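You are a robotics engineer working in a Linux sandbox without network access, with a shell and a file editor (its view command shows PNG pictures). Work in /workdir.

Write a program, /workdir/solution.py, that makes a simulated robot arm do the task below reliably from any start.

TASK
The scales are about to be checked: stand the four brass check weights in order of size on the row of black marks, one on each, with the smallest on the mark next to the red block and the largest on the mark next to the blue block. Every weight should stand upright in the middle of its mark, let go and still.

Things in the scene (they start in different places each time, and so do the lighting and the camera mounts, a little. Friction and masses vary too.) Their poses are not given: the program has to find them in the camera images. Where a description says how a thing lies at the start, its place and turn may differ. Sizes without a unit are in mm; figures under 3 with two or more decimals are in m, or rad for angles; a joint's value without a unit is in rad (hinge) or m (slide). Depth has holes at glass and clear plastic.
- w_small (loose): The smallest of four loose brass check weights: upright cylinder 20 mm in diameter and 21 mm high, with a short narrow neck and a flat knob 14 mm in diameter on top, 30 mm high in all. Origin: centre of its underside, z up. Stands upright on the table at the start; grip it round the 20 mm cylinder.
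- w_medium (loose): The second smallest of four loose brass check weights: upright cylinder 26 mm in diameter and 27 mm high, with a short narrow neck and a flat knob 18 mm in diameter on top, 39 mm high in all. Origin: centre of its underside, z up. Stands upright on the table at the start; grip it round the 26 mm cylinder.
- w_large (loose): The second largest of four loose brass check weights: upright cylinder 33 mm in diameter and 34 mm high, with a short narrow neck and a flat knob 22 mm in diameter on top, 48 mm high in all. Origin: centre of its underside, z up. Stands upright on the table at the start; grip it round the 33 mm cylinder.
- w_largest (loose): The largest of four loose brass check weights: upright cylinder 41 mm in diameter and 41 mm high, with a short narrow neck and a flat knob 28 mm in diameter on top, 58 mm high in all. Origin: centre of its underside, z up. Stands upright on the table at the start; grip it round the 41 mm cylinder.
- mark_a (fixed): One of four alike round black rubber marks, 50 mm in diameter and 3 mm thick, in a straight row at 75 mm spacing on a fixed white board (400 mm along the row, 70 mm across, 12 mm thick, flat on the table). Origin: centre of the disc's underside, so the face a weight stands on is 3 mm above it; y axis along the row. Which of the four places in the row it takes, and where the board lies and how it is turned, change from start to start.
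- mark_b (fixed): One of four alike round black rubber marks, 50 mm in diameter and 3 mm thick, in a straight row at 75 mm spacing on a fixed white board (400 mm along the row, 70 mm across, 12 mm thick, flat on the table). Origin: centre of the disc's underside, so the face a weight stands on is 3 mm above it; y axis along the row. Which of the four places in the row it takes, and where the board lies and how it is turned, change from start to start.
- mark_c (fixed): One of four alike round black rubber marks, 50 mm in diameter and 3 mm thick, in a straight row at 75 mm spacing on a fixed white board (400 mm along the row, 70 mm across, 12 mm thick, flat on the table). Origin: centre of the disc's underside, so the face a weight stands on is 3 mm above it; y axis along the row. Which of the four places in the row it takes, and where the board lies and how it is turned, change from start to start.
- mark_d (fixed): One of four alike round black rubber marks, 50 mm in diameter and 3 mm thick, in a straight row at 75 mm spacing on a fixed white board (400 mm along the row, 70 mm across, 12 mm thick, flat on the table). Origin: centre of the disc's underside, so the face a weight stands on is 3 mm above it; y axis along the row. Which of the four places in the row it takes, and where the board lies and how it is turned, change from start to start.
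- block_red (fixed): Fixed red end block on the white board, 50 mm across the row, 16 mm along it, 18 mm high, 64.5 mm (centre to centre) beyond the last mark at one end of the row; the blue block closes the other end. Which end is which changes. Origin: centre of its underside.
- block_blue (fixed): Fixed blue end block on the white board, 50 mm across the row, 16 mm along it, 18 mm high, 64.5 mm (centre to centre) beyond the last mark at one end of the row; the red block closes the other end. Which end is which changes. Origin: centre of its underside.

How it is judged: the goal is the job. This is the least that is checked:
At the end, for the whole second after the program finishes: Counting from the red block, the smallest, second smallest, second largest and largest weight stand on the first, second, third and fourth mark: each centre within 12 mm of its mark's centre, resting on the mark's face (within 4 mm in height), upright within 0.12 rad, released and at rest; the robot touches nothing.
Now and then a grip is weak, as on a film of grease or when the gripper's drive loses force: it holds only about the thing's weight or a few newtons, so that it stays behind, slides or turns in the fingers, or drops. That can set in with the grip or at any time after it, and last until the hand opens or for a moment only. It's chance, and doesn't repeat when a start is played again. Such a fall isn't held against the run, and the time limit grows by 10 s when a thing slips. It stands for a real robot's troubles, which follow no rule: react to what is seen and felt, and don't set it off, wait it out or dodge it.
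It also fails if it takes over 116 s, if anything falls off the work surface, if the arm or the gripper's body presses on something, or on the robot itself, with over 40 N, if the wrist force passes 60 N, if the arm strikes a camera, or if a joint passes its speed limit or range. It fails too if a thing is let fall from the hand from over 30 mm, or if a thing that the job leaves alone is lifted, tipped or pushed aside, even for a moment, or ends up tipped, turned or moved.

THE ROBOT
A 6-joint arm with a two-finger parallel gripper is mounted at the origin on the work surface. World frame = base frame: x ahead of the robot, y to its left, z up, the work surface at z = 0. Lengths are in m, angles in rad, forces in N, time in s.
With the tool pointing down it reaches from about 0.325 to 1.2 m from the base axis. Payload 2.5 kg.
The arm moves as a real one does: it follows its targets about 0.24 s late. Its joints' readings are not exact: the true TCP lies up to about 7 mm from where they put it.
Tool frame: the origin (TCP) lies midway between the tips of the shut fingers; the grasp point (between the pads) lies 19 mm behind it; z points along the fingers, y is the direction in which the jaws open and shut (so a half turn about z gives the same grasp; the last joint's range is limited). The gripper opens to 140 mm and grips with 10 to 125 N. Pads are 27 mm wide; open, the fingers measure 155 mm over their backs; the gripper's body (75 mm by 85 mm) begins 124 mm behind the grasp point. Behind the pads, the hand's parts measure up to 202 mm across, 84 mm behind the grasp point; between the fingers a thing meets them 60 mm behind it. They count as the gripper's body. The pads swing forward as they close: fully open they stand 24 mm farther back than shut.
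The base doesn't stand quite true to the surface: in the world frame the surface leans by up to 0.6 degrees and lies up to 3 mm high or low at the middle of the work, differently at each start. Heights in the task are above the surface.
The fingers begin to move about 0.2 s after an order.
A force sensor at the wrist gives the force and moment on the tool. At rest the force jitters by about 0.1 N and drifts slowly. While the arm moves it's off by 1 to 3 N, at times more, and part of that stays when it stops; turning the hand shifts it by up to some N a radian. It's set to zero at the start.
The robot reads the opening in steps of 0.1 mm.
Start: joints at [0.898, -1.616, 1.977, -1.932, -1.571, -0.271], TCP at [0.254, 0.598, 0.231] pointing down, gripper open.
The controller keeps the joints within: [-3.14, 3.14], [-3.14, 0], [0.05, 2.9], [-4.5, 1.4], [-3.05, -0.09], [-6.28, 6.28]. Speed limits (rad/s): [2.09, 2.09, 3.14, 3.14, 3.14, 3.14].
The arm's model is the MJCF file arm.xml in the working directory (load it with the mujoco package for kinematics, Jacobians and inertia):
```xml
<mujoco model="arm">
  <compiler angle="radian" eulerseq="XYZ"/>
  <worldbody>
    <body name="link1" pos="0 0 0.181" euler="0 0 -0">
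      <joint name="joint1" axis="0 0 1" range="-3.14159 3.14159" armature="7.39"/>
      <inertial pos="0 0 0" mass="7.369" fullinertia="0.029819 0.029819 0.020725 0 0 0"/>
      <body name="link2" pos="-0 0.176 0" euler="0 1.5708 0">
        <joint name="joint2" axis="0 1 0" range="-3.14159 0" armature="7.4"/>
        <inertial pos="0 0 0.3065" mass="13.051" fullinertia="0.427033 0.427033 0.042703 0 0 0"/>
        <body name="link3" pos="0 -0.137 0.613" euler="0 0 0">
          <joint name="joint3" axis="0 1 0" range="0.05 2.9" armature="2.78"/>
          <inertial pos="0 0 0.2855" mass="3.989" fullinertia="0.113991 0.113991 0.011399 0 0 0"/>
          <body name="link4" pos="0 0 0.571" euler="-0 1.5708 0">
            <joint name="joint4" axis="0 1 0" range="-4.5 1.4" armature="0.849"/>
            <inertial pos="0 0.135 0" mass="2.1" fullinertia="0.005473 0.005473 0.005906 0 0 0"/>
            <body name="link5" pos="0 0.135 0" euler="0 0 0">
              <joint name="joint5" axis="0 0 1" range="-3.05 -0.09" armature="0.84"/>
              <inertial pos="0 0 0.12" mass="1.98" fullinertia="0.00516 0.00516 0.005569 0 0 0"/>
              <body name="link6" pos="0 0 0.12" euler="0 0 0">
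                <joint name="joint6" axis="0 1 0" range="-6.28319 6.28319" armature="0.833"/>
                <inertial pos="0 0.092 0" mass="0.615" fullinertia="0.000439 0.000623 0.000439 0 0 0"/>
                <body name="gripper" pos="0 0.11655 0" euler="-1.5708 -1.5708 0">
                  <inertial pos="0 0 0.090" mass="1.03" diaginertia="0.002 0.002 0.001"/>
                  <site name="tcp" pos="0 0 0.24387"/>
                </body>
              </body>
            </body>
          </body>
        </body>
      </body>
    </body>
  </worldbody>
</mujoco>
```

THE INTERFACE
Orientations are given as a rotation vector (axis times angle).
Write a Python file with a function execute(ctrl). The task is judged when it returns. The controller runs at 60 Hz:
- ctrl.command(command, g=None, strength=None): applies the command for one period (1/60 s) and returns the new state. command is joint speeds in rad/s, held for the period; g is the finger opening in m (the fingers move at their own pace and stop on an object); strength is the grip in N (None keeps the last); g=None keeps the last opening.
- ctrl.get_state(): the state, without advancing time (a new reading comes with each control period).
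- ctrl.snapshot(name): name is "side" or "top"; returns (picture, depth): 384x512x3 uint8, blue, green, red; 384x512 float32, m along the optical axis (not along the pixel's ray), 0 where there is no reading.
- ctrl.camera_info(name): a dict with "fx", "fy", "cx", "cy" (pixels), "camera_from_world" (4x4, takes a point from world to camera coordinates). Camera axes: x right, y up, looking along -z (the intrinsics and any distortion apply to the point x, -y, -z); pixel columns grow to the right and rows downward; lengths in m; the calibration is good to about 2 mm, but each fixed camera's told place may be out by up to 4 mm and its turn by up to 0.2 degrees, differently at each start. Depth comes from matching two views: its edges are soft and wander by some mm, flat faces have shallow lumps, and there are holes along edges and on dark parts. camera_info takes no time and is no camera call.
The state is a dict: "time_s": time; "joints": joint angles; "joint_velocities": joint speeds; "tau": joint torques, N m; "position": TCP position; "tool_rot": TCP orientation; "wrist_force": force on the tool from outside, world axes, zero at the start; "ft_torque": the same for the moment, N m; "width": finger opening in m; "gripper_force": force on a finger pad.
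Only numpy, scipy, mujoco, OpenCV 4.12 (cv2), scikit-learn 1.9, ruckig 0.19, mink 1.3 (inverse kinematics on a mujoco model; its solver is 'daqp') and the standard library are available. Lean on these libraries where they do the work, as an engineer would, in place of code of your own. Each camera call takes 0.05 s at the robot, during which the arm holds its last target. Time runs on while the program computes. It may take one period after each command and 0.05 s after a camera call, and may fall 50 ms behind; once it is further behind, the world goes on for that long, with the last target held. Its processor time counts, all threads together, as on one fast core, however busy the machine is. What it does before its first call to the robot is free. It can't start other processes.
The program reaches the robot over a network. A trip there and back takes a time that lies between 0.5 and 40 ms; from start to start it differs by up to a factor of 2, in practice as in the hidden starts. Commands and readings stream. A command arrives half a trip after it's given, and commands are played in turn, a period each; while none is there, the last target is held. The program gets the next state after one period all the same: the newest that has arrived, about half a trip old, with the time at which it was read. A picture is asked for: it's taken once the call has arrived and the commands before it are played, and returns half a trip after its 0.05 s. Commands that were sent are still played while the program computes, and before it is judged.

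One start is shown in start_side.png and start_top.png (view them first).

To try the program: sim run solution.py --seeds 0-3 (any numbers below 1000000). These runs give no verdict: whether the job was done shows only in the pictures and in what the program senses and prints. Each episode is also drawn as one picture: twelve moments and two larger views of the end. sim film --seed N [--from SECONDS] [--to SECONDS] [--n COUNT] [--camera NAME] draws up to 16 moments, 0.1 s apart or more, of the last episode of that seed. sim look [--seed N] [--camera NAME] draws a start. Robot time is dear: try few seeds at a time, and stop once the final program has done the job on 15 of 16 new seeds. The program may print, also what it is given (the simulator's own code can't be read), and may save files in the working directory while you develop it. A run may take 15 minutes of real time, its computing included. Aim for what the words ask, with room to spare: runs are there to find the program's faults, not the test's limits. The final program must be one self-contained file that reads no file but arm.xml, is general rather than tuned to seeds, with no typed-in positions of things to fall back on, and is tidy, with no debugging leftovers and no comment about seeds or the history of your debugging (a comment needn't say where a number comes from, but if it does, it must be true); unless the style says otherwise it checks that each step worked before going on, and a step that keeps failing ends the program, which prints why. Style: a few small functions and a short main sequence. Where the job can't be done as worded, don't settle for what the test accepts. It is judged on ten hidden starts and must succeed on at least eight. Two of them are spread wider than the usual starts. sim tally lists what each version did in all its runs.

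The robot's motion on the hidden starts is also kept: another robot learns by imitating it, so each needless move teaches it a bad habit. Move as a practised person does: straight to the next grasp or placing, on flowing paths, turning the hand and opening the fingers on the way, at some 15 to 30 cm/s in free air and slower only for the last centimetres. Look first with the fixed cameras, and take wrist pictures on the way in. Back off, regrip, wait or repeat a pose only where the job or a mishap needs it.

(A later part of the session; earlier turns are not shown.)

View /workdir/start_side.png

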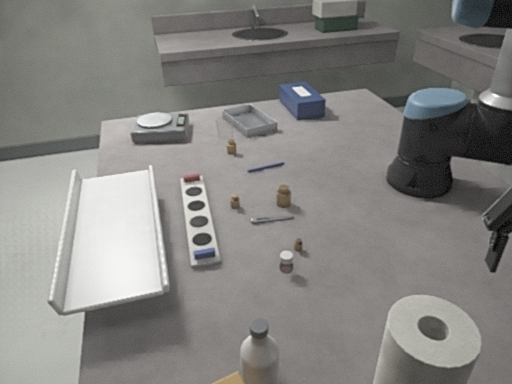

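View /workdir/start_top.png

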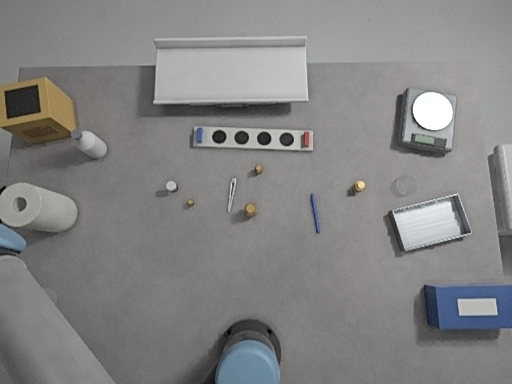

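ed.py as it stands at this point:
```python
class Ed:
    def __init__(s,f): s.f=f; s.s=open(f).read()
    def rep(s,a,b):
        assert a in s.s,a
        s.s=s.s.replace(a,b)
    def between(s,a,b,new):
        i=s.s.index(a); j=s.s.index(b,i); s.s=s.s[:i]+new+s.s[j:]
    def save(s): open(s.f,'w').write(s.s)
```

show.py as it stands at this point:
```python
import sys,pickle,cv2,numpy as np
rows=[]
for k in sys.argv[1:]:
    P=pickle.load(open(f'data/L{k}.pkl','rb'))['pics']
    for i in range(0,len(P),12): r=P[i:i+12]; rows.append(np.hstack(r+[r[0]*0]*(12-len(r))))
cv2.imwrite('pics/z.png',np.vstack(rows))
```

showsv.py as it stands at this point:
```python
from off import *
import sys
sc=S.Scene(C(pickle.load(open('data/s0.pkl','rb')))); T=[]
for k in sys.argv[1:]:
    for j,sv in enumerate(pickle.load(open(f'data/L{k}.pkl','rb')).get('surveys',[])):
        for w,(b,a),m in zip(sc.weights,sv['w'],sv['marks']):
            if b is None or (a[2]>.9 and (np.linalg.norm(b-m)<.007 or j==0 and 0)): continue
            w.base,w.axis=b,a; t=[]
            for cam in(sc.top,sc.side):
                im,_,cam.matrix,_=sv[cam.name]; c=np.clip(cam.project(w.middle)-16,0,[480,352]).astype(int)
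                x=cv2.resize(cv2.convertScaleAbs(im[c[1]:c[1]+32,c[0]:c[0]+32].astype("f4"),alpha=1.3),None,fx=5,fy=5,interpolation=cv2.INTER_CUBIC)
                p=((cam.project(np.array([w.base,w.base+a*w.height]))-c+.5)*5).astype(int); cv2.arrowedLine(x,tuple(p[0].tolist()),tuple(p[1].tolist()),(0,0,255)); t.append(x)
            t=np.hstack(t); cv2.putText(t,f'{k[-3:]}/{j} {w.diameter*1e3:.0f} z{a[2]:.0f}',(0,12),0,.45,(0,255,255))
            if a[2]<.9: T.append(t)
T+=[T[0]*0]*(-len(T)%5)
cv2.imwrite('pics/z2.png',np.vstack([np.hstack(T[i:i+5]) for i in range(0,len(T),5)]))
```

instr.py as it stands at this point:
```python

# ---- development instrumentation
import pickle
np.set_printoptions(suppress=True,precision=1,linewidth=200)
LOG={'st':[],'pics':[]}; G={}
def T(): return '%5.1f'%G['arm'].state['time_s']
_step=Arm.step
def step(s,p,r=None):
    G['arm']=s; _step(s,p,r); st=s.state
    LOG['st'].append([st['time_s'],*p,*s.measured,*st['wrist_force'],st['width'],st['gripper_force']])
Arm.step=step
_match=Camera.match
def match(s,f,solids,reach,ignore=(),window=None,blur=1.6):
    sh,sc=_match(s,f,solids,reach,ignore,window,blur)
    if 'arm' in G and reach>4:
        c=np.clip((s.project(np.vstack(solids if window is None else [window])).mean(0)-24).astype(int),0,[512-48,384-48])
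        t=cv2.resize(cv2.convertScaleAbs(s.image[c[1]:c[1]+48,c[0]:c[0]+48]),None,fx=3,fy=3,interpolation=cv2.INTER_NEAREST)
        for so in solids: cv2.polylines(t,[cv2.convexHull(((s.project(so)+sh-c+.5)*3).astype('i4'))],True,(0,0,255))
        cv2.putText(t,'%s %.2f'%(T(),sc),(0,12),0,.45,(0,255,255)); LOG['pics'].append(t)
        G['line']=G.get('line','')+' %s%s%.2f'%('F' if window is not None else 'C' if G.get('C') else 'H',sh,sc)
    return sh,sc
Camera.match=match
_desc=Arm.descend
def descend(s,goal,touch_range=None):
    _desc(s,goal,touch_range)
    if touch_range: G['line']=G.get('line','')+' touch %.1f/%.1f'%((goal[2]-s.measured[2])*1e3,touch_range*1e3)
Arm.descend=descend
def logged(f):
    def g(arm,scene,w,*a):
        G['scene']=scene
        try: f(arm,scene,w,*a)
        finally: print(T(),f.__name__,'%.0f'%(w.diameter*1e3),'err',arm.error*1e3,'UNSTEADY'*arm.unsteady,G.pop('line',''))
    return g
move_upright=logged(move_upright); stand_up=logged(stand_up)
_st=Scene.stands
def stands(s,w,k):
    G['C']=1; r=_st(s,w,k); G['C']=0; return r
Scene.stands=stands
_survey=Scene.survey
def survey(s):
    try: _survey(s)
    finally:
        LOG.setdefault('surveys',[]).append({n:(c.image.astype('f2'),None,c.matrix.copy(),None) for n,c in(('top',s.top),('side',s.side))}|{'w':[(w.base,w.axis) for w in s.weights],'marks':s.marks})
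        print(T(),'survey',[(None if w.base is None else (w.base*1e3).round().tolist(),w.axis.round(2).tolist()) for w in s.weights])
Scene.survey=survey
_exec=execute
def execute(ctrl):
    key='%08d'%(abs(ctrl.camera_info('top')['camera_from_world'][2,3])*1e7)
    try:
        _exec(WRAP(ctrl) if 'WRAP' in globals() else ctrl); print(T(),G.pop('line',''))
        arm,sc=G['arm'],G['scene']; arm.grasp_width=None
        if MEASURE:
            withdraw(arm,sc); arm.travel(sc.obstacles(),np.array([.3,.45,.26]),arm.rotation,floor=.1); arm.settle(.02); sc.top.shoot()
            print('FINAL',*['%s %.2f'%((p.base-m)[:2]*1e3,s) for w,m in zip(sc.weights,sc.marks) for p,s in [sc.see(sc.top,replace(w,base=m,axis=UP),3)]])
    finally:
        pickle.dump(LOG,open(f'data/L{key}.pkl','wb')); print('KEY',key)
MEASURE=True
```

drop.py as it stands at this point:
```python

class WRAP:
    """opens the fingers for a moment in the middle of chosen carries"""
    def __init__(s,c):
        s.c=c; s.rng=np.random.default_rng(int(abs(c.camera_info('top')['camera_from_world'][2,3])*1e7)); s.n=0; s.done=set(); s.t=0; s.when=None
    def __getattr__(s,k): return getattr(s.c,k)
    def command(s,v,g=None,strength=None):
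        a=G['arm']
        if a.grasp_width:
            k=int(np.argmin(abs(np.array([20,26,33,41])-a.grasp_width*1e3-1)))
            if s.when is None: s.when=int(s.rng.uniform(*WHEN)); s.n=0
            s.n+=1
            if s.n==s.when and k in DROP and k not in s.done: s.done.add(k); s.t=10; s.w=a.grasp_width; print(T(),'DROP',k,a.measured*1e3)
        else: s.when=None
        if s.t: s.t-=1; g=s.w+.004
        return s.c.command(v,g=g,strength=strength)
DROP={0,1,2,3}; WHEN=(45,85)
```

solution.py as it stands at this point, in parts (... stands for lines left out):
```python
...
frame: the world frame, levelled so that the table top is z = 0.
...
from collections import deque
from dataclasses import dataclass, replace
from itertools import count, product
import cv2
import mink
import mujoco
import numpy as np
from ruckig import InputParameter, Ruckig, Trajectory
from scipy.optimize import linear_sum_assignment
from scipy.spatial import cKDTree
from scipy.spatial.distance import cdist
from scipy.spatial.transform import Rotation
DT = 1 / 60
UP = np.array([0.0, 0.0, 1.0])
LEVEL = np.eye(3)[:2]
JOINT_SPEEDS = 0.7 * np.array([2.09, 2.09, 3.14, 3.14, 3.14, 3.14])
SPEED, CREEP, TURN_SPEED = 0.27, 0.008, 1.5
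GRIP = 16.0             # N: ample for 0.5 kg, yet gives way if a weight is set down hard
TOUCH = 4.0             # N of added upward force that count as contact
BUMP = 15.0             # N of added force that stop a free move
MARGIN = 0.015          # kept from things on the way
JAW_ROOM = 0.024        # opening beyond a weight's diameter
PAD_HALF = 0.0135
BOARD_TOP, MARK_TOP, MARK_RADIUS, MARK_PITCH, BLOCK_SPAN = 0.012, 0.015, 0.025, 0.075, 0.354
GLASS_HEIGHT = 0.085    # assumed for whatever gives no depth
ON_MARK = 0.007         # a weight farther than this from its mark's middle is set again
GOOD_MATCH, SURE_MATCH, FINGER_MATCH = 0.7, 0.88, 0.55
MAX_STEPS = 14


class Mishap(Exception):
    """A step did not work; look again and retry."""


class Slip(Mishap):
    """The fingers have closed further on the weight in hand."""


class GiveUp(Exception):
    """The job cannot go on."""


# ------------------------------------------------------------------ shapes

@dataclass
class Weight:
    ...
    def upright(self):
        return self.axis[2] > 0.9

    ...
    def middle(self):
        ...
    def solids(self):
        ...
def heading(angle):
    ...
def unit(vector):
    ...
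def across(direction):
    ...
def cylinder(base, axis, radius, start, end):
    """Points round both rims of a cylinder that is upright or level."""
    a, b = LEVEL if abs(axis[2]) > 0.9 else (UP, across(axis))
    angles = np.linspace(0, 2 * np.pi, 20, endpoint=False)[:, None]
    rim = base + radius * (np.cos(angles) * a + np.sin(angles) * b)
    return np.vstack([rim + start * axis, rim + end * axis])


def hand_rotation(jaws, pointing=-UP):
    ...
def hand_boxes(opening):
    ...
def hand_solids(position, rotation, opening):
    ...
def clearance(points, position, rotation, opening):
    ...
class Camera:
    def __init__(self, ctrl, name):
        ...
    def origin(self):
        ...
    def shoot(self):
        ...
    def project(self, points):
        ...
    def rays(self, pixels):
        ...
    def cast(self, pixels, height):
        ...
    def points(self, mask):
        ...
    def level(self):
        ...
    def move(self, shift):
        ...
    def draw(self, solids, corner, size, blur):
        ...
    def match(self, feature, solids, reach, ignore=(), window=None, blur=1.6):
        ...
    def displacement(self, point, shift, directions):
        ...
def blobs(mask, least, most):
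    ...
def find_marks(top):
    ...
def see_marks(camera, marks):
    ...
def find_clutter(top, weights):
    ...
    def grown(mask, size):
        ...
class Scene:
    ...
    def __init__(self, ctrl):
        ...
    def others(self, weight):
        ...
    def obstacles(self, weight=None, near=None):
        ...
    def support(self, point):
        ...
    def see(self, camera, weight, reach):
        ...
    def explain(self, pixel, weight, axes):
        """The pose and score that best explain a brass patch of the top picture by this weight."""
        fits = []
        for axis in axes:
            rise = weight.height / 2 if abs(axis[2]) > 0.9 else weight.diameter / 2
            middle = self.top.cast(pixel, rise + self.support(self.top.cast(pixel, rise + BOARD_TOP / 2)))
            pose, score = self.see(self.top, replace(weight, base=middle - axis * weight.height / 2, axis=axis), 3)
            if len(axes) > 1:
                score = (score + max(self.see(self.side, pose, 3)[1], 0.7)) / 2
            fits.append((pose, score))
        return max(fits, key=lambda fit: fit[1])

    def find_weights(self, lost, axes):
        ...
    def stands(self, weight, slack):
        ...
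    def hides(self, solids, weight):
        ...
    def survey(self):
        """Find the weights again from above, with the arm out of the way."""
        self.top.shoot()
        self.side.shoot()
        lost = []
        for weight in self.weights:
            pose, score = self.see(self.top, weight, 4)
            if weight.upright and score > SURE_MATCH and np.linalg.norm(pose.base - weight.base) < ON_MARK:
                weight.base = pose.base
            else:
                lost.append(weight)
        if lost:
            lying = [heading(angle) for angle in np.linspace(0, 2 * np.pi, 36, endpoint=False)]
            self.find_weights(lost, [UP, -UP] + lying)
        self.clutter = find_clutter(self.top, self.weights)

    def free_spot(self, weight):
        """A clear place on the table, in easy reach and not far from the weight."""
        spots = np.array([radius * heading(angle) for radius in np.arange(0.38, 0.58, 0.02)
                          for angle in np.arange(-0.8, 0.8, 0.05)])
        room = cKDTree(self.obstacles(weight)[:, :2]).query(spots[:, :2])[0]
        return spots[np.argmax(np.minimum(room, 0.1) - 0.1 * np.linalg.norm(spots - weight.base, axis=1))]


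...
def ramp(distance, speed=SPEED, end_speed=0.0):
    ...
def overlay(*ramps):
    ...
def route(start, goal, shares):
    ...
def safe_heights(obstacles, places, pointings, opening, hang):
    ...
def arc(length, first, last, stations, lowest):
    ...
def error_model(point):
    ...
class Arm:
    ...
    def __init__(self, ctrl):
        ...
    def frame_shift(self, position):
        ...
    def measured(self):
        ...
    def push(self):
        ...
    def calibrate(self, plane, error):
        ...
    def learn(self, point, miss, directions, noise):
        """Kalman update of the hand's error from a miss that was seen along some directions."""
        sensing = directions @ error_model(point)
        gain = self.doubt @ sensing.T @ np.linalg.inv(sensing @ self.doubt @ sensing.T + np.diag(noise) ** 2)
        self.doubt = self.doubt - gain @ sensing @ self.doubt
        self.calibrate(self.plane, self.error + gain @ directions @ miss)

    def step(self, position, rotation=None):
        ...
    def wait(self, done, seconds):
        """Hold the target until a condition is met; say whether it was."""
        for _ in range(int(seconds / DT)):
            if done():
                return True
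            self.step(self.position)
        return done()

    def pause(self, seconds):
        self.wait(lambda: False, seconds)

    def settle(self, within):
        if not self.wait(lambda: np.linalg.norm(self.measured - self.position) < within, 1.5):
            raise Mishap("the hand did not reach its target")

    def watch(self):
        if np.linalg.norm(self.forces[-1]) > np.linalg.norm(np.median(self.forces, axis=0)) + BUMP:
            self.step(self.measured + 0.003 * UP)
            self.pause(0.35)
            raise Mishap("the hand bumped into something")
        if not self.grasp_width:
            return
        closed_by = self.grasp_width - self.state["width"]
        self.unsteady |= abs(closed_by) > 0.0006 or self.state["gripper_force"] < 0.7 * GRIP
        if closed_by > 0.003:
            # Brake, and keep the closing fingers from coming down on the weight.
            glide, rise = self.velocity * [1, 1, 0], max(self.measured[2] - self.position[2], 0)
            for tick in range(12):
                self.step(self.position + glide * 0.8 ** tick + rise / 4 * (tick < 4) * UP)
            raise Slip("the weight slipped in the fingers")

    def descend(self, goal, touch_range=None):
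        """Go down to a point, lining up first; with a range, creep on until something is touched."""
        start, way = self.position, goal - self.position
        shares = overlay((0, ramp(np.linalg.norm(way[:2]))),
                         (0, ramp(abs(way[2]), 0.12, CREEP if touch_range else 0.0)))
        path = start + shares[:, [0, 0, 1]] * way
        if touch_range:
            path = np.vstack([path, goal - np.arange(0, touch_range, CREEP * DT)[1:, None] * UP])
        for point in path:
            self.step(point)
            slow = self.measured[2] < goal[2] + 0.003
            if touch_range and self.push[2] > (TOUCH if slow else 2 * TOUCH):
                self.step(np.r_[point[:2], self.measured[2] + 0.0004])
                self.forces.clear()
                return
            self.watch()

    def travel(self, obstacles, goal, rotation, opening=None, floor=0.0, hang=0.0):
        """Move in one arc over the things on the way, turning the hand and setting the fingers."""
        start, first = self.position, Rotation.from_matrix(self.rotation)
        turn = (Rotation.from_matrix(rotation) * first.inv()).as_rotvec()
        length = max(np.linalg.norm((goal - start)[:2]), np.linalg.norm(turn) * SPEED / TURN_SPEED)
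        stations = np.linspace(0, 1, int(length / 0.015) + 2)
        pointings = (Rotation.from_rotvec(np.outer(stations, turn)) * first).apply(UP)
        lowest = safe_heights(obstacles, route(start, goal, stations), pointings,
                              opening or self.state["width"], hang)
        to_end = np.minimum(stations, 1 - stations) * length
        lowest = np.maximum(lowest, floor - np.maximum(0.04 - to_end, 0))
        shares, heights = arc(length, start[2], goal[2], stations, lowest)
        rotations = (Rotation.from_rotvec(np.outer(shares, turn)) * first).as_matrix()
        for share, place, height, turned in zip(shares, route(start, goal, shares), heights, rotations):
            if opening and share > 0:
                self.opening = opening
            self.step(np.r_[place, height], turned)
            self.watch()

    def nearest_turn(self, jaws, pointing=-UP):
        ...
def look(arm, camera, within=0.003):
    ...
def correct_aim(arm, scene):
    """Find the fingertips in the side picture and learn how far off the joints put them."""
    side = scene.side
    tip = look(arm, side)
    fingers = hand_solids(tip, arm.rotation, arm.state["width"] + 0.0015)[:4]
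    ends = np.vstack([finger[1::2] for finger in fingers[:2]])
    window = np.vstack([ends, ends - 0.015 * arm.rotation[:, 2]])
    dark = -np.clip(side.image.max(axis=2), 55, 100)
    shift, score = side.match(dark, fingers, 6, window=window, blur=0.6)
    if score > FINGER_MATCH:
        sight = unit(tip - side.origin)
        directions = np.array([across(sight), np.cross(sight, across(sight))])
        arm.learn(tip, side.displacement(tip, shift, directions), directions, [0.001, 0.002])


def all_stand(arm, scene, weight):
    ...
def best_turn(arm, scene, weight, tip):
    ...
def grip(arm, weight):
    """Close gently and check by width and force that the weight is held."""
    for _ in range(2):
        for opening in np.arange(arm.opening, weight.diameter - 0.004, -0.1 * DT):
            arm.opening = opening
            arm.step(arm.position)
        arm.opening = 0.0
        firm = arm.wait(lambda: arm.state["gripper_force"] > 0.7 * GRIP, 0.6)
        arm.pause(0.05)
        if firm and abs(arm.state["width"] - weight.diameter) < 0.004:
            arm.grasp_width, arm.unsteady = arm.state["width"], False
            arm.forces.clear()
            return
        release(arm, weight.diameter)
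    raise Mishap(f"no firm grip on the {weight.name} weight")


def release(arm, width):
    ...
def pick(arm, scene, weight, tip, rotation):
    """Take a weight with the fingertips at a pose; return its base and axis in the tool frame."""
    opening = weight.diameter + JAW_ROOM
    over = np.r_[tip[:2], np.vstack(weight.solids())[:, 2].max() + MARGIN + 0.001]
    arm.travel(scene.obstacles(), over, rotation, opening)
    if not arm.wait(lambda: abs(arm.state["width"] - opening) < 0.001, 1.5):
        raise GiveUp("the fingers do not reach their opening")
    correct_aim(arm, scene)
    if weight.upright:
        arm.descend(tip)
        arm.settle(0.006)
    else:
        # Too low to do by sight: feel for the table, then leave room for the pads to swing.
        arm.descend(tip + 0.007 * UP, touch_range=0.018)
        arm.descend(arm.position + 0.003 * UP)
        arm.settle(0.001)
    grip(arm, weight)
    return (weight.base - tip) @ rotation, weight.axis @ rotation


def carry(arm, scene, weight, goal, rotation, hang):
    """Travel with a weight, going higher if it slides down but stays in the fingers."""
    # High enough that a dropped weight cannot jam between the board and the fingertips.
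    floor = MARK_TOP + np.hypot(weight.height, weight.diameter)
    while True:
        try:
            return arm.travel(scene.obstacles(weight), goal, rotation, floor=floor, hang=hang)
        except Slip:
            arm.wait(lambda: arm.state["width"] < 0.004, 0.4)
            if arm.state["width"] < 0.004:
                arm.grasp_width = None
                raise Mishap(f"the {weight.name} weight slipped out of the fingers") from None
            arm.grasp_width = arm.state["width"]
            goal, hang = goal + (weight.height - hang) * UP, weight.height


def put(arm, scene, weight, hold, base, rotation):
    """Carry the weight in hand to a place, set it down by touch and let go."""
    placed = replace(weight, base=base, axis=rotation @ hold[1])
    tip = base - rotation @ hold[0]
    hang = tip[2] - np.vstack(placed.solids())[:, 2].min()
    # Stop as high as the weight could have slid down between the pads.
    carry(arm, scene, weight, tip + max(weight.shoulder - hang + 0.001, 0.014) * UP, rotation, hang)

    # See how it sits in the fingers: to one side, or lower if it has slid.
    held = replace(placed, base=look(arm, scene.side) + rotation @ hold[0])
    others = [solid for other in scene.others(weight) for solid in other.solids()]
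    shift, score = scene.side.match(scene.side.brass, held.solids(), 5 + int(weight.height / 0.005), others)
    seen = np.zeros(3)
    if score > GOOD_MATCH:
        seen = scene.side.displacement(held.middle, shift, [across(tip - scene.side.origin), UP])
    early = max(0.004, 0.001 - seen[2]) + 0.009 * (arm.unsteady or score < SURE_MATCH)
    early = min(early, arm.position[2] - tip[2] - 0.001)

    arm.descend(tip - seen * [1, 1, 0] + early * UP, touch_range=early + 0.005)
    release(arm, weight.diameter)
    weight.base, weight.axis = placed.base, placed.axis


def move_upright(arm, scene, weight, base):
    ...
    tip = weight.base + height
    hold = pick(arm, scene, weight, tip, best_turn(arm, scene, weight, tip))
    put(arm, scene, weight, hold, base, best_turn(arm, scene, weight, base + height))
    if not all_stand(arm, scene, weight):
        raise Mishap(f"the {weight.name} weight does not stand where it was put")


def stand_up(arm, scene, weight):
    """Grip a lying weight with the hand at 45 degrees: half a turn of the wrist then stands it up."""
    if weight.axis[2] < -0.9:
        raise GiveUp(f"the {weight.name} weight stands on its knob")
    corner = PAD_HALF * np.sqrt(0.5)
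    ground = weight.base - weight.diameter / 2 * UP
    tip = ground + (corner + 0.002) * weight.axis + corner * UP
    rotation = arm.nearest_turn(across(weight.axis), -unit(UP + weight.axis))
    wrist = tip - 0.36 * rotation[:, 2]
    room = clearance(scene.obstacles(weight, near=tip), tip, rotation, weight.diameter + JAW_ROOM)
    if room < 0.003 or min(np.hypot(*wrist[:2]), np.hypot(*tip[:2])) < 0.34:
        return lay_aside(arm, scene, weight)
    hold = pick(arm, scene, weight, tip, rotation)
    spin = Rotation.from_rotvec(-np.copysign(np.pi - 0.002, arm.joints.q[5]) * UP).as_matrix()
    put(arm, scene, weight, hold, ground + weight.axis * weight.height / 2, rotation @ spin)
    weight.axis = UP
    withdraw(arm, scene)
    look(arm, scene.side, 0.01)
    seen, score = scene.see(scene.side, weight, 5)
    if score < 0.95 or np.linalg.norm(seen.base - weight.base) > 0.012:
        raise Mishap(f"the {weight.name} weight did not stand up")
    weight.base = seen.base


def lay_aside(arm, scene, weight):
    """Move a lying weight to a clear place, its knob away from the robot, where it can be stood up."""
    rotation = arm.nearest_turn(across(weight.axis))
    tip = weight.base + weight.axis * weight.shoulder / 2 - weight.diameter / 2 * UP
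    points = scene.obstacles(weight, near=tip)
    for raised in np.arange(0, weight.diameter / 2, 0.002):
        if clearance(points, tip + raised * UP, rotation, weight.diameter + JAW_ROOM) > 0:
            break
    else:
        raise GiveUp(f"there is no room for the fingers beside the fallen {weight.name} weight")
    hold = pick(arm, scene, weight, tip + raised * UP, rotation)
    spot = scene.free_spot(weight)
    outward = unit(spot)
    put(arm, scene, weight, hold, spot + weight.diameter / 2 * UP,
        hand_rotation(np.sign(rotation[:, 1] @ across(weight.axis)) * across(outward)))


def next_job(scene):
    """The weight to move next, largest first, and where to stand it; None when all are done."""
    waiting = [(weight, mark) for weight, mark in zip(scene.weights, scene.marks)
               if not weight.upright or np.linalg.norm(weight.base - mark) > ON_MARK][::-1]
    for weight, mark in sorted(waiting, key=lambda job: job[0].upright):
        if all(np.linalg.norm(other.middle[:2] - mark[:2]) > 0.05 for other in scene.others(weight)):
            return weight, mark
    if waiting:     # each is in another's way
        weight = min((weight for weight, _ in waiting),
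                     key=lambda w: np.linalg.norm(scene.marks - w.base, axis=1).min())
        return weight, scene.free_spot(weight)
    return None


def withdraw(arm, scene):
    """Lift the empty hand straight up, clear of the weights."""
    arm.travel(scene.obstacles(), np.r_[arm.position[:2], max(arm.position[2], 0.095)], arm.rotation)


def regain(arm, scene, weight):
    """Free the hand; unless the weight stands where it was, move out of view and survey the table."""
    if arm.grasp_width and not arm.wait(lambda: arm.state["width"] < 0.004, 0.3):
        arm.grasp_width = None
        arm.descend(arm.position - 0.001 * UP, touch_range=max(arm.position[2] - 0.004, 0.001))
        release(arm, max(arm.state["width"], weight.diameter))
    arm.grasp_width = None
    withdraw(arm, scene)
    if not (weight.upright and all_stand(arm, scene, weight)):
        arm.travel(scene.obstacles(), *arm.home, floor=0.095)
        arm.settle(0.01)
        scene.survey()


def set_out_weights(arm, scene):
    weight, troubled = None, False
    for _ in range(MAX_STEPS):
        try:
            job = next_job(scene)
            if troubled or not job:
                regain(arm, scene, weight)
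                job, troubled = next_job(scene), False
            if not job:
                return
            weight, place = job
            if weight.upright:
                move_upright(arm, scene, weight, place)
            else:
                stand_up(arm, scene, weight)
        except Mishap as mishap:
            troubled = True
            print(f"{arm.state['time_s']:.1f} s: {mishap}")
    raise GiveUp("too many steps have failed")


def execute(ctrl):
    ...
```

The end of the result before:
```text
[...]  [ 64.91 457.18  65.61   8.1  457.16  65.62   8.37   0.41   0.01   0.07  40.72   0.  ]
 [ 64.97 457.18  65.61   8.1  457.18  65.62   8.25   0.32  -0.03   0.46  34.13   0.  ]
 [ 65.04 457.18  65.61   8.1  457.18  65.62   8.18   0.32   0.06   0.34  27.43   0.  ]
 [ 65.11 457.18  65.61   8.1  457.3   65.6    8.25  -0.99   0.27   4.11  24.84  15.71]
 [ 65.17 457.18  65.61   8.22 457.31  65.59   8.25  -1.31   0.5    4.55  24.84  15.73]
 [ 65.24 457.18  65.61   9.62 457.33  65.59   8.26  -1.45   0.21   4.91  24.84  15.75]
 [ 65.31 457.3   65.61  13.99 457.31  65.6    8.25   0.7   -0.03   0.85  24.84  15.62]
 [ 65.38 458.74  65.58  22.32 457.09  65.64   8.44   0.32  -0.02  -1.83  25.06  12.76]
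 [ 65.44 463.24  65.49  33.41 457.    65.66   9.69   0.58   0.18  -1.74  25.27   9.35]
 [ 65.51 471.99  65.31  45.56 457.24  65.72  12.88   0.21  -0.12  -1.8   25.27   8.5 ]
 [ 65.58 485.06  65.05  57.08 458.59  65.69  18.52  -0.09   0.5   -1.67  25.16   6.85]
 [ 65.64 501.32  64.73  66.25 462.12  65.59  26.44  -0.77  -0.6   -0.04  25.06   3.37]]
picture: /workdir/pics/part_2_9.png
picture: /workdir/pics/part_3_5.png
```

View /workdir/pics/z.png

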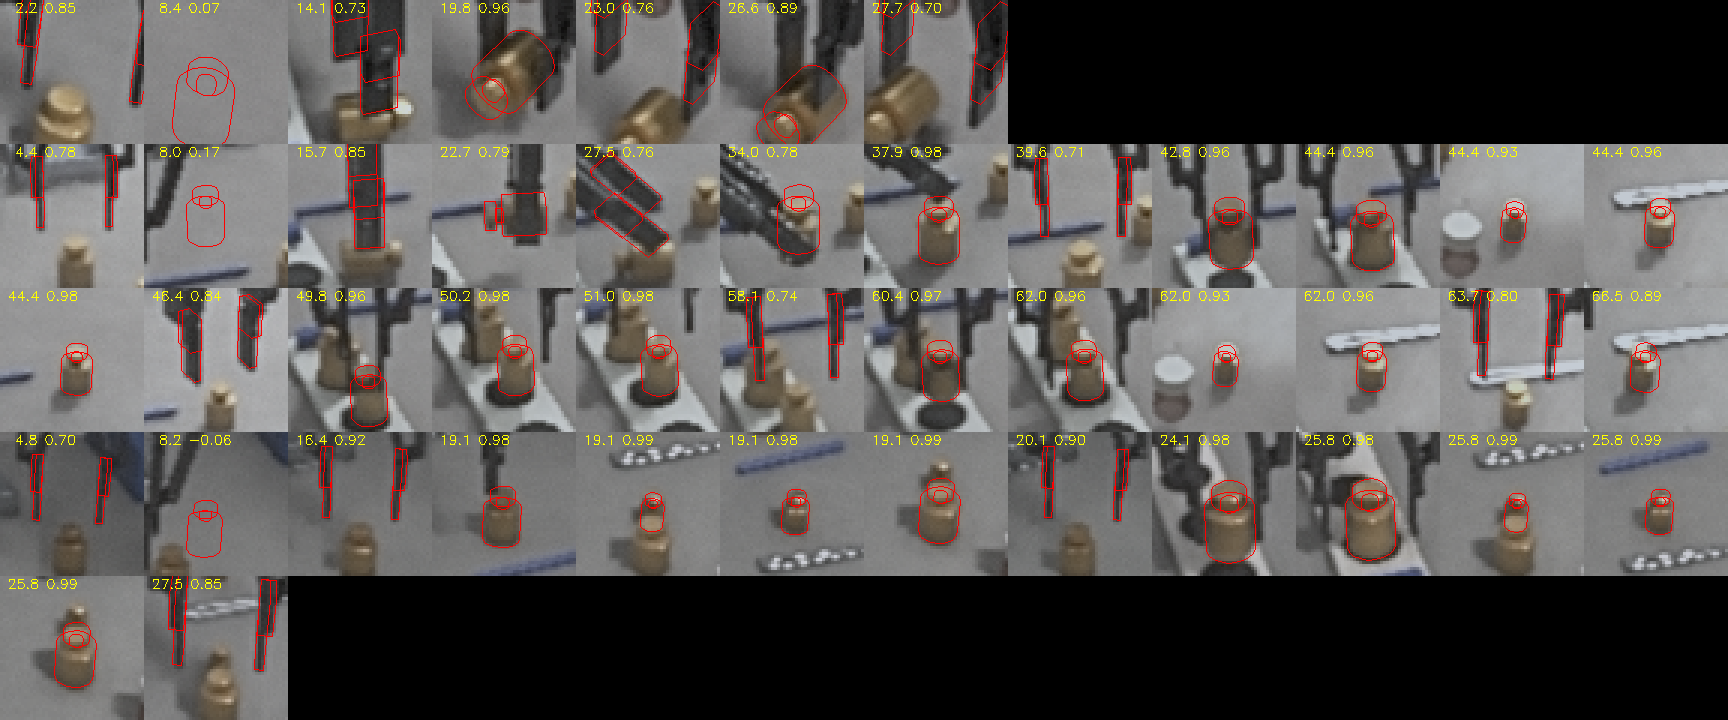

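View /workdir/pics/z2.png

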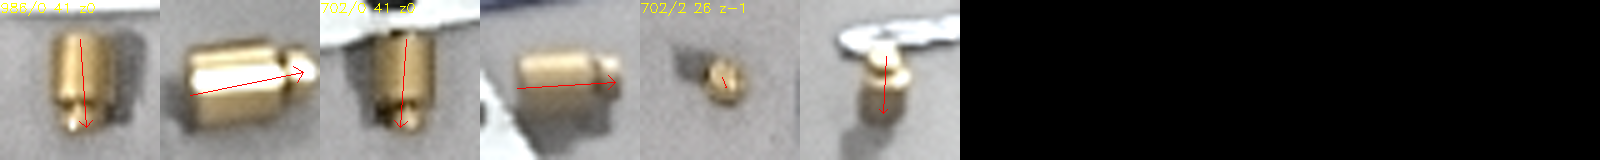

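```bash
cd /workdir; python - <<'E'
from ed import Ed
e=Ed('solution.py')
e.between("class Slip(","class GiveUp","")
e.rep("JAW_ROOM =","SQUEEZE = 0.004         # the fingers are sent only this far past a weight's diameter, so that\n                        # they cannot shut on top of one that has slipped out\nJAW_ROOM =")
e.between("    def watch(self)","    def descend",'''    def watch_force(self):
        if np.linalg.norm(self.forces[-1]) > np.linalg.norm(np.median(self.forces, axis=0)) + BUMP:
            self.step(self.measured + 0.005 * UP)
            self.pause(0.35)
            raise Mishap("the hand bumped into something")

    def watch_grip(self):
        if not self.grasp_width:
            return
        closed_by, force = self.grasp_width - self.state["width"], self.state["gripper_force"]
        self.unsteady |= abs(closed_by) > 0.0006 or force < 0.7 * GRIP
        if closed_by > 0.0015 and force < 0.3 * GRIP:
            # Brake, and lift the fingers away from the falling weight.
            self.grasp_width = None
            glide = self.velocity * [1, 1, 0]
            rise = max(self.measured[2] + 0.015 - self.position[2], 0) * UP
            for tick in range(15):
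                self.step(self.position + glide * 0.8 ** tick + rise * 0.3 * 0.7 ** tick)
            raise Mishap("the weight slipped out of the fingers")

''')
e.rep('''            self.step(point)
            slow''','''            self.step(point)
            self.watch_grip()
            slow''')
e.rep('''                return
            self.watch()''','''                return
            self.watch_force()''')
e.rep('''turned)
            self.watch()''','''turned)
            self.watch_grip()
            self.watch_force()''')
e.rep('''            self.step(self.position)
        return done()''','''            self.step(self.position)
            self.watch_grip()
        return done()''')
e.between("        gain = self.doubt @","    def step(",'''        trust = np.linalg.inv(sensing @ self.doubt @ sensing.T + np.diag(noise) ** 2)
        if (directions @ miss) @ trust @ (directions @ miss) < 4 ** 2:
            gain = self.doubt @ sensing.T @ trust
            self.doubt = self.doubt - gain @ sensing @ self.doubt
            self.calibrate(self.plane, self.error + gain @ directions @ miss)

''')
e.rep("    if score > FINGER_MATCH:","    if score > FINGER_MATCH and np.abs(shift).max() < 6:")
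e.rep("side.match(dark, fingers, 6,","side.match(dark, fingers, 7,")
e.rep("        arm.learn(tip, side.displacement(tip, shift, directions), directions, [0.001, 0.002])","""        oblique = 1 - abs(arm.rotation[:, 1] @ directions[0])
        noise = np.array([0.001, 0.0015]) + 0.005 * np.sqrt(oblique)
        arm.learn(tip, side.displacement(tip, shift, directions), directions, noise)""".replace("1 - abs(arm.rotation[:, 1] @ directions[0])","np.linalg.norm(np.cross(arm.rotation[:, 1], directions[0]))").replace("0.005 * np.sqrt(oblique)","np.array([0.001, 0.003]) * oblique"))
e.between("        for opening in np.arange(arm.opening","        firm =",'''        shut = weight.diameter - SQUEEZE
        for opening in np.linspace(arm.opening, shut, 17):
            arm.opening = opening
            arm.step(arm.position)
''')
e.between("def carry(","def put(","")
e.between("    # Stop as high as","    # See how it sits",'''    # Carry it too high to jam under the fingers if it drops; stop as high as it could have slid.
    arm.travel(scene.obstacles(weight), tip + max(weight.shoulder - hang + 0.001, 0.014) * UP, rotation,
               floor=MARK_TOP + np.hypot(weight.height, weight.diameter), hang=hang)

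''')
e.rep("touch_range=0.018","touch_range=0.022")
e.between("def stand_up(","    hold = pick(arm, scene, weight, tip, rotation)",'''def slanted_grasp(arm, scene, weight):
    """Fingertip pose at 45 degrees on a lying weight, or None if it is blocked or out of reach."""
    corner = PAD_HALF * np.sqrt(0.5)
    tip = weight.base + (corner + 0.002) * weight.axis + (corner - weight.diameter / 2) * UP
    rotation = arm.nearest_turn(across(weight.axis), -unit(UP + weight.axis))
    wrist = tip - 0.36 * rotation[:, 2]
    if min(np.hypot(*wrist[:2]), np.hypot(*tip[:2])) < 0.34:
        return None
    room = clearance(scene.obstacles(weight, near=tip), tip, rotation, weight.diameter + JAW_ROOM)
    return (tip, rotation) if room > 0.004 else None


def stand_up(arm, scene, weight, tip, rotation):
    """Grip a lying weight with the hand at 45 degrees: half a turn of the wrist then stands it up."""
''')
e.rep("ground + weight.axis * weight.height / 2, rotation @ spin","weight.middle - weight.diameter / 2 * UP, rotation @ spin")
e.between("    withdraw(arm, scene)\n    look(","def lay_aside",'''    confirm_on_table(arm, scene, weight)


''')
e.rep("def slanted_grasp",'''def confirm_on_table(arm, scene, weight):
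    """Check from the side how a weight has come to rest on the table, and note just where."""
    withdraw(arm, scene)
    look(arm, scene.side, 0.01)
    seen, score = scene.see(scene.side, weight, 6)
    if score < 0.95 or np.linalg.norm(seen.base - weight.base) > 0.012:
        raise Mishap(f"the {weight.name} weight did not stay as it was put")
    weight.base = seen.base


def slanted_grasp''')
e.between("    hold = pick(arm, scene, weight, tip + raised","def next_job",'''    laid = (replace(weight, base=spot + weight.diameter / 2 * UP - weight.height / 2 * unit(spot), axis=unit(spot))
            for spot in scene.free_spots(weight)[:60])
    goal = next((pose for pose in laid if slanted_grasp(arm, scene, pose)), None)
    if goal is None:
        raise GiveUp(f"there is no clear place to stand the {weight.name} weight up")
    hold = pick(arm, scene, weight, tip + raised * UP, rotation)
    jaws = np.sign(rotation[:, 1] @ across(weight.axis)) * across(goal.axis)
    put(arm, scene, weight, hold, goal.base, hand_rotation(jaws))
    confirm_on_table(arm, scene, weight)


''')
e.rep("def free_spot(self, weight):\n        \"\"\"A clear place on the table, in easy reach and not far from the weight.","def free_spots(self, weight):\n        \"\"\"Places on the table in easy reach, the clearest and nearest to the weight first.")
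e.rep("np.arange(-0.8, 0.8, 0.05)","np.arange(-0.6, 0.61, 0.05)")
e.rep("return spots[np.argmax(np.minimum(room, 0.1) - 0.1 * np.linalg.norm(spots - weight.base, axis=1))]","return spots[np.argsort(0.1 * np.linalg.norm(spots - weight.base, axis=1) - np.minimum(room, 0.09))]")
e.rep("scene.free_spot(weight)","scene.free_spots(weight)[0]")
e.between("    if arm.grasp_width and not arm.wait","    withdraw(arm, scene)\n    if not (weight",'''    if arm.grasp_width:
        arm.descend(arm.position - 0.001 * UP, touch_range=max(arm.position[2] - 0.004, 0.001))
        release(arm, weight.diameter)
''')
e.rep('''            else:
                stand_up(arm, scene, weight)
''','''            elif grasp := slanted_grasp(arm, scene, weight):
                stand_up(arm, scene, weight, *grasp)
            else:
                lay_aside(arm, scene, weight)
''')
e.rep("[UP, -UP] + lying","[UP] + lying")
e.rep('rise = weight.height / 2 if abs(axis[2]) > 0.9','rise = weight.height / 2 if axis[2] > 0.9').rep if 0 else None
e.rep("abs(axis[2]) > 0.9","axis[2] > 0.9")
e.save()
e=Ed('instr.py'); e.rep("stand_up=logged(stand_up)","stand_up=logged(stand_up); lay_aside=logged(lay_aside)"); e.rep("(c.image.astype('f2'),None,c.matrix.copy(),None)","(c.image.astype('f2'),c.depth.astype('f4') if n=='top' else None,c.matrix.copy(),None)"); e.save()
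e=Ed('drop.py'); e.rep("g=s.w+.004","g=s.w+.002"); e.rep("s.t=10","s.t=9"); e.rep("a.grasp_width*1e3-1","a.grasp_width*1e3-1.2"); e.rep("DROP={0,1,2,3}","DROP={0,1,2}"); e.rep("WHEN=(45,85)","WHEN=(35,75)"); e.save()
E
cat solution.py instr.py drop.py > dev.py; timeout 900 sim run dev.py --seeds 9-11 | tee out.txt; K=$(awk '/^ *KEY/{print $2}' out.txt); python show.py $K; python showsv.py $K
```

View /workdir/pics/z2.png

```text
seed 9: ran (34.2 s, 1.45 s of it while the program computed)
  peaks (forces smoothed over 0.04 s; joint_speed as a share of its limit): {'wrist_N': 26.11, 'joint_speed': 0.36}
  printed:
      7.3 move_upright 41 err [ 3.6 -0.5 -1.5 12.8] UNSTEADY  F[-2.1  1.2]0.68
    7.3 s: the weight slipped out of the fingers
     11.4 survey [([504.0, 98.0, -0.0], [0.0, 0.0, 1.0]), ([465.0, -51.0, 0.0], [0.0, 0.0, 1.0]), ([523.0, 155.0, 0.0], [0.0, 0.0, 1.0]), ([347.0, -366.0, -0.0], [0.0, 0.0, 1.0])]
     22.8 move_upright 41 err [ 3.6 -0.4 -1.7 13.3]   C[-1.2  1.4]0.98 F[-0.1  0.2]0.70 H[ 0.6 -0.3]0.98 touch 4.3/9.0 C[-0.3 -0.2]0.98 C[0.5 0.3]0.99 C[ 0.5 -0.8]0.98 C[ 0.7 -1.7]0.99
     26.9 DROP 2 [590.9 105.2 102. ]
     27.6 move_upright 33 err [ 3.3 -1.6 -1.8 12.6] UNSTEADY  F[-0.  -0.9]0.86
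    27.6 s: the weight slipped out of the fingers
     30.9 survey [([504.0, 98.0, -0.0], [0.0, 0.0, 1.0]), ([465.0, -51.0, 0.0], [0.0, 0.0, 1.0]), ([773.0, 10.0, 16.0], [0.17, 0.98, 0.0]), ([674.0, 111.0, 15.0], [0.0, 0.0, 1.0])]
     30.9 lay_aside 33 err [ 3.3 -1.6 -1.8 12.6] UNSTEADY  C[ 4.5 -4.5]0.37
    Stopped: there is no room for the fingers beside the fallen second largest weight.
     30.9 
    FINAL [ 8.5 -8.9] -0.02 [ 8.4 -8.7] -0.12 [-7.2 -8. ] -0.13 [ 0.8 -0.5] 1.00
    KEY 10932963
seed 10: ran (101.24 s, 2.62 s of it while the program computed)
  peaks (forces smoothed over 0.04 s; joint_speed as a share of its limit): {'wrist_N': 36.34, 'joint_speed': 0.52}
  printed:
     10.4 move_upright 41 err [ 0.1  0.8 -1.7  5. ]   F[-0.4  1. ]0.69 H[ 0.7 -0.1]0.98 touch 4.1/9.0 C[-0.   0.9]0.96 C[ 0.3 -0.9]0.99 C[-0.  -1.5]0.98 C[ 0.6 -0.6]0.99
     14.6 DROP 2 [508.4 -74.2  82.1]
     15.3 move_upright 33 err [-0.6  0.3 -0.9  6.5] UNSTEADY  F[ 0.3 -0.5]0.91
    15.3 s: the weight slipped out of the fingers
     19.2 survey [([465.0, 100.0, -0.0], [0.0, 0.0, 1.0]), ([370.0, 238.0, 0.0], [0.0, 0.0, 1.0]), ([556.0, -77.0, 16.0], [-1.0, 0.0, 0.0]), ([610.0, -149.0, 15.0], [0.0, 0.0, 1.0])]
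     27.9 lay_aside 33 err [-0.9 -0.2 -0.7  7.1] UNSTEADY  C[-4.5  4.5]0.22 F[ 0.7 -2. ]0.87 touch 11.6/22.0
    27.9 s: the weight slipped out of the fingers
     31.7 survey [([465.0, 100.0, -0.0], [0.0, 0.0, 1.0]), ([371.0, 237.0, 0.0], [0.0, 0.0, 1.0]), ([557.0, -71.0, 16.0], [-1.0, 0.0, 0.0]), ([610.0, -149.0, 15.0], [0.0, 0.0, 1.0])]
     45.7 lay_aside 33 err [-1.2 -0.5 -0.5  7.6]   F[ 0.6 -1.8]0.87 touch 11.4/22.0 H[-6.3  1.2]0.64 touch 13.9/18.0 H[-0.3  0.8]0.99
     57.6 stand_up 33 err [-1.  -0.6 -0.6  7.1]   F[-0.7 -0.1]0.86 touch 12.4/22.0 H[ 1.8 -2.6]0.77 touch 15.9/18.0 H[-0.7  0.9]0.98
     63.9 move_upright 33 err [-0.3 -0.8 -0.9  5.4]   F[-0.8 -0.3]0.86 H[0.5 0.4]0.97 touch 3.6/9.0 C[0.1 0.4]0.99 C[ 0.2 -0.9]0.99 C[ 0.  -1.5]0.98
     68.6 DROP 1 [402.7 209.2  64.2]
     69.2 move_upright 26 err [-1.  -1.6  0.3  9.7] UNSTEADY  F[ 1.4 -0.9]0.84
    69.2 s: the weight slipped out of the fingers
     72.2 survey [([465.0, 100.0, -0.0], [0.0, 0.0, 1.0]), ([460.0, 156.0, 0.0], [0.0, 0.0, 1.0]), ([619.0, -74.0, 15.0], [0.0, 0.0, 1.0]), ([610.0, -149.0, 15.0], [0.0, 0.0, 1.0])]
     80.6 move_upright 26 err [-1.1 -2.   0.3 10. ]   C[ 4.5 -4.5]0.04 F[ 0.3 -0.9]0.86 H[ 0.1 -0.1]0.98 touch 3.2/9.0 C[ 0.4 -0.3]0.97 C[ 0.2 -0.8]0.99
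     84.3 DROP 0 [481.8  97.4  37.7]
     85.0 move_upright 20 err [-1.3 -2.4  0.4 10.3] UNSTEADY  F[ 0.2 -0.6]0.86
    85.0 s: the weight slipped out of the fingers
     88.5 survey [([557.0, 84.0, -0.0], [0.0, 0.0, 1.0]), ([630.0, -3.0, 15.0], [0.0, 0.0, 1.0]), ([619.0, -74.0, 15.0], [0.0, 0.0, 1.0]), ([610.0, -149.0, 15.0], [0.0, 0.0, 1.0])]
     96.5 move_upright 20 err [-1.5 -3.   0.3 10.7]   C[-4.5  1.7]0.32 F[ 1.1 -2.4]0.86 H[0.1 0.9]0.96 touch 3.7/9.0 C[0.  0.5]0.96
    All four weights stand on their marks.
     97.4  C[0.1 0.4]0.97 C[ 0.6 -0.2]0.97
    FINAL [2.1 3.5] 0.98 [ 0.1 -1.6] 0.99 [-1.4  1.2] 0.99 [0.3 0.4] 1.00
    KEY 11195351
seed 11: ran (110.16 s, 5.51 s of it while the program computed)
  peaks (forces smoothed over 0.04 s; joint_speed as a share of its limit): {'wrist_N': 49.13, 'joint_speed': 0.5}
  printed:
      8.6 move_upright 41 err [-4.5 -1.   2.6  4. ]   F[ 2.6 -1.6]0.69 H[-0.7  0.5]0.96 touch 3.7/9.0 C[0.1 1.7]0.91 C[ 0.7 -0.6]0.96 C[ 1.6 -0.9]0.97 C[ 0.6 -0.7]0.95
     13.2 DROP 2 [ 432.3 -307.5  107.9]
     13.8 move_upright 33 err [-2.5 -2.5  5.4 10.4] UNSTEADY  F[-1.3 -0.8]0.76
    13.8 s: the weight slipped out of the fingers
     17.6 survey [([661.0, -575.0, 10.0], [-0.17, -0.98, 0.0]), ([378.0, 188.0, 0.0], [0.0, 0.0, 1.0]), ([454.0, -218.0, 16.0], [-0.77, 0.64, 0.0]), ([525.0, -216.0, 15.0], [0.0, 0.0, 1.0])]
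     25.9 lay_aside 33 err [-2.3 -2.6  5.7 10.5] UNSTEADY  C[-2.8  4.5]0.14 F[-0.6 -1.3]0.79 touch 6.4/22.0
    25.9 s: no firm grip on the second largest weight
     30.3 survey [([657.0, -601.0, 10.0], [0.17, 0.98, 0.0]), ([378.0, 188.0, 0.0], [0.0, 0.0, 1.0]), ([455.0, -216.0, 16.0], [-0.77, 0.64, 0.0]), ([525.0, -216.0, 15.0], [0.0, 0.0, 1.0])]
     39.3 lay_aside 33 err [-2.1 -2.7  5.9 10.6] UNSTEADY  F[-0.6 -0.8]0.80 touch 6.3/22.0
    39.3 s: no firm grip on the second largest weight
     43.7 survey [([656.0, -603.0, 10.0], [0.17, 0.98, 0.0]), ([378.0, 188.0, 0.0], [0.0, 0.0, 1.0]), ([457.0, -215.0, 16.0], [-0.77, 0.64, 0.0]), ([525.0, -216.0, 15.0], [0.0, 0.0, 1.0])]
     52.3 lay_aside 33 err [-1.9 -2.9  6.1 10.7] UNSTEADY  F[-0.8 -1.2]0.80 touch 6.0/22.0
    52.3 s: no firm grip on the second largest weight
     56.7 survey [([662.0, -574.0, 10.0], [-0.17, -0.98, 0.0]), ([378.0, 188.0, 0.0], [0.0, 0.0, 1.0]), ([459.0, -214.0, 16.0], [-0.77, 0.64, 0.0]), ([525.0, -216.0, 15.0], [0.0, 0.0, 1.0])]
     65.0 lay_aside 33 err [-1.9 -2.9  6.3 10.7] UNSTEADY  F[-0.3 -0.8]0.80 touch 5.9/22.0
    65.0 s: no firm grip on the second largest weight
     69.4 survey [([657.0, -603.0, 10.0], [0.17, 0.98, 0.0]), ([378.0, 188.0, 0.0], [0.0, 0.0, 1.0]), ([461.0, -212.0, 16.0], [-0.77, 0.64, 0.0]), ([525.0, -216.0, 15.0], [0.0, 0.0, 1.0])]
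     77.6 lay_aside 33 err [-1.8 -3.2  6.8 10.7] UNSTEADY  F[-0.7 -3.9]0.76 touch 5.3/22.0
    77.6 s: no firm grip on the second largest weight
     82.0 survey [([661.0, -574.0, 10.0], [-0.17, -0.98, 0.0]), ([378.0, 189.0, 0.0], [0.0, 0.0, 1.0]), ([465.0, -212.0, 16.0], [-0.77, 0.64, 0.0]), ([525.0, -216.0, 15.0], [0.0, 0.0, 1.0])]
     95.4 lay_aside 33 err [-1.7 -3.3  7.  10.7]   F[-0.6 -1. ]0.78 touch 5.2/22.0 H[2.9 0.6]0.70 touch 7.9/18.0 H[1.9 0.2]0.98
    105.7 stand_up 33 err [-1.6 -3.6  6.8 10.7]   F[-0.7  0.3]0.71 touch 6.2/22.0 H[ 2.1 -2.1]0.85 touch 10.7/18.0 H[-0.9  0.2]0.98
    105.7 lay_aside 20 err [-1.6 -3.6  6.8 10.7]  
    Stopped: there is no room for the fingers beside the fallen smallest weight.
    105.7 
    FINAL [ 8.8 -7.6] 0.04 [6.2 8.3] 0.05 [-6.4 -5.3] 0.08 [1.1 2.4] 0.99
    KEY 10972853
seed 9 drawn, picture: /workdir/pics/film_31_9.png
seed 10 drawn, picture: /workdir/pics/film_31_10.png
seed 11 drawn, picture: /workdir/pics/film_31_11.png
3 run
```

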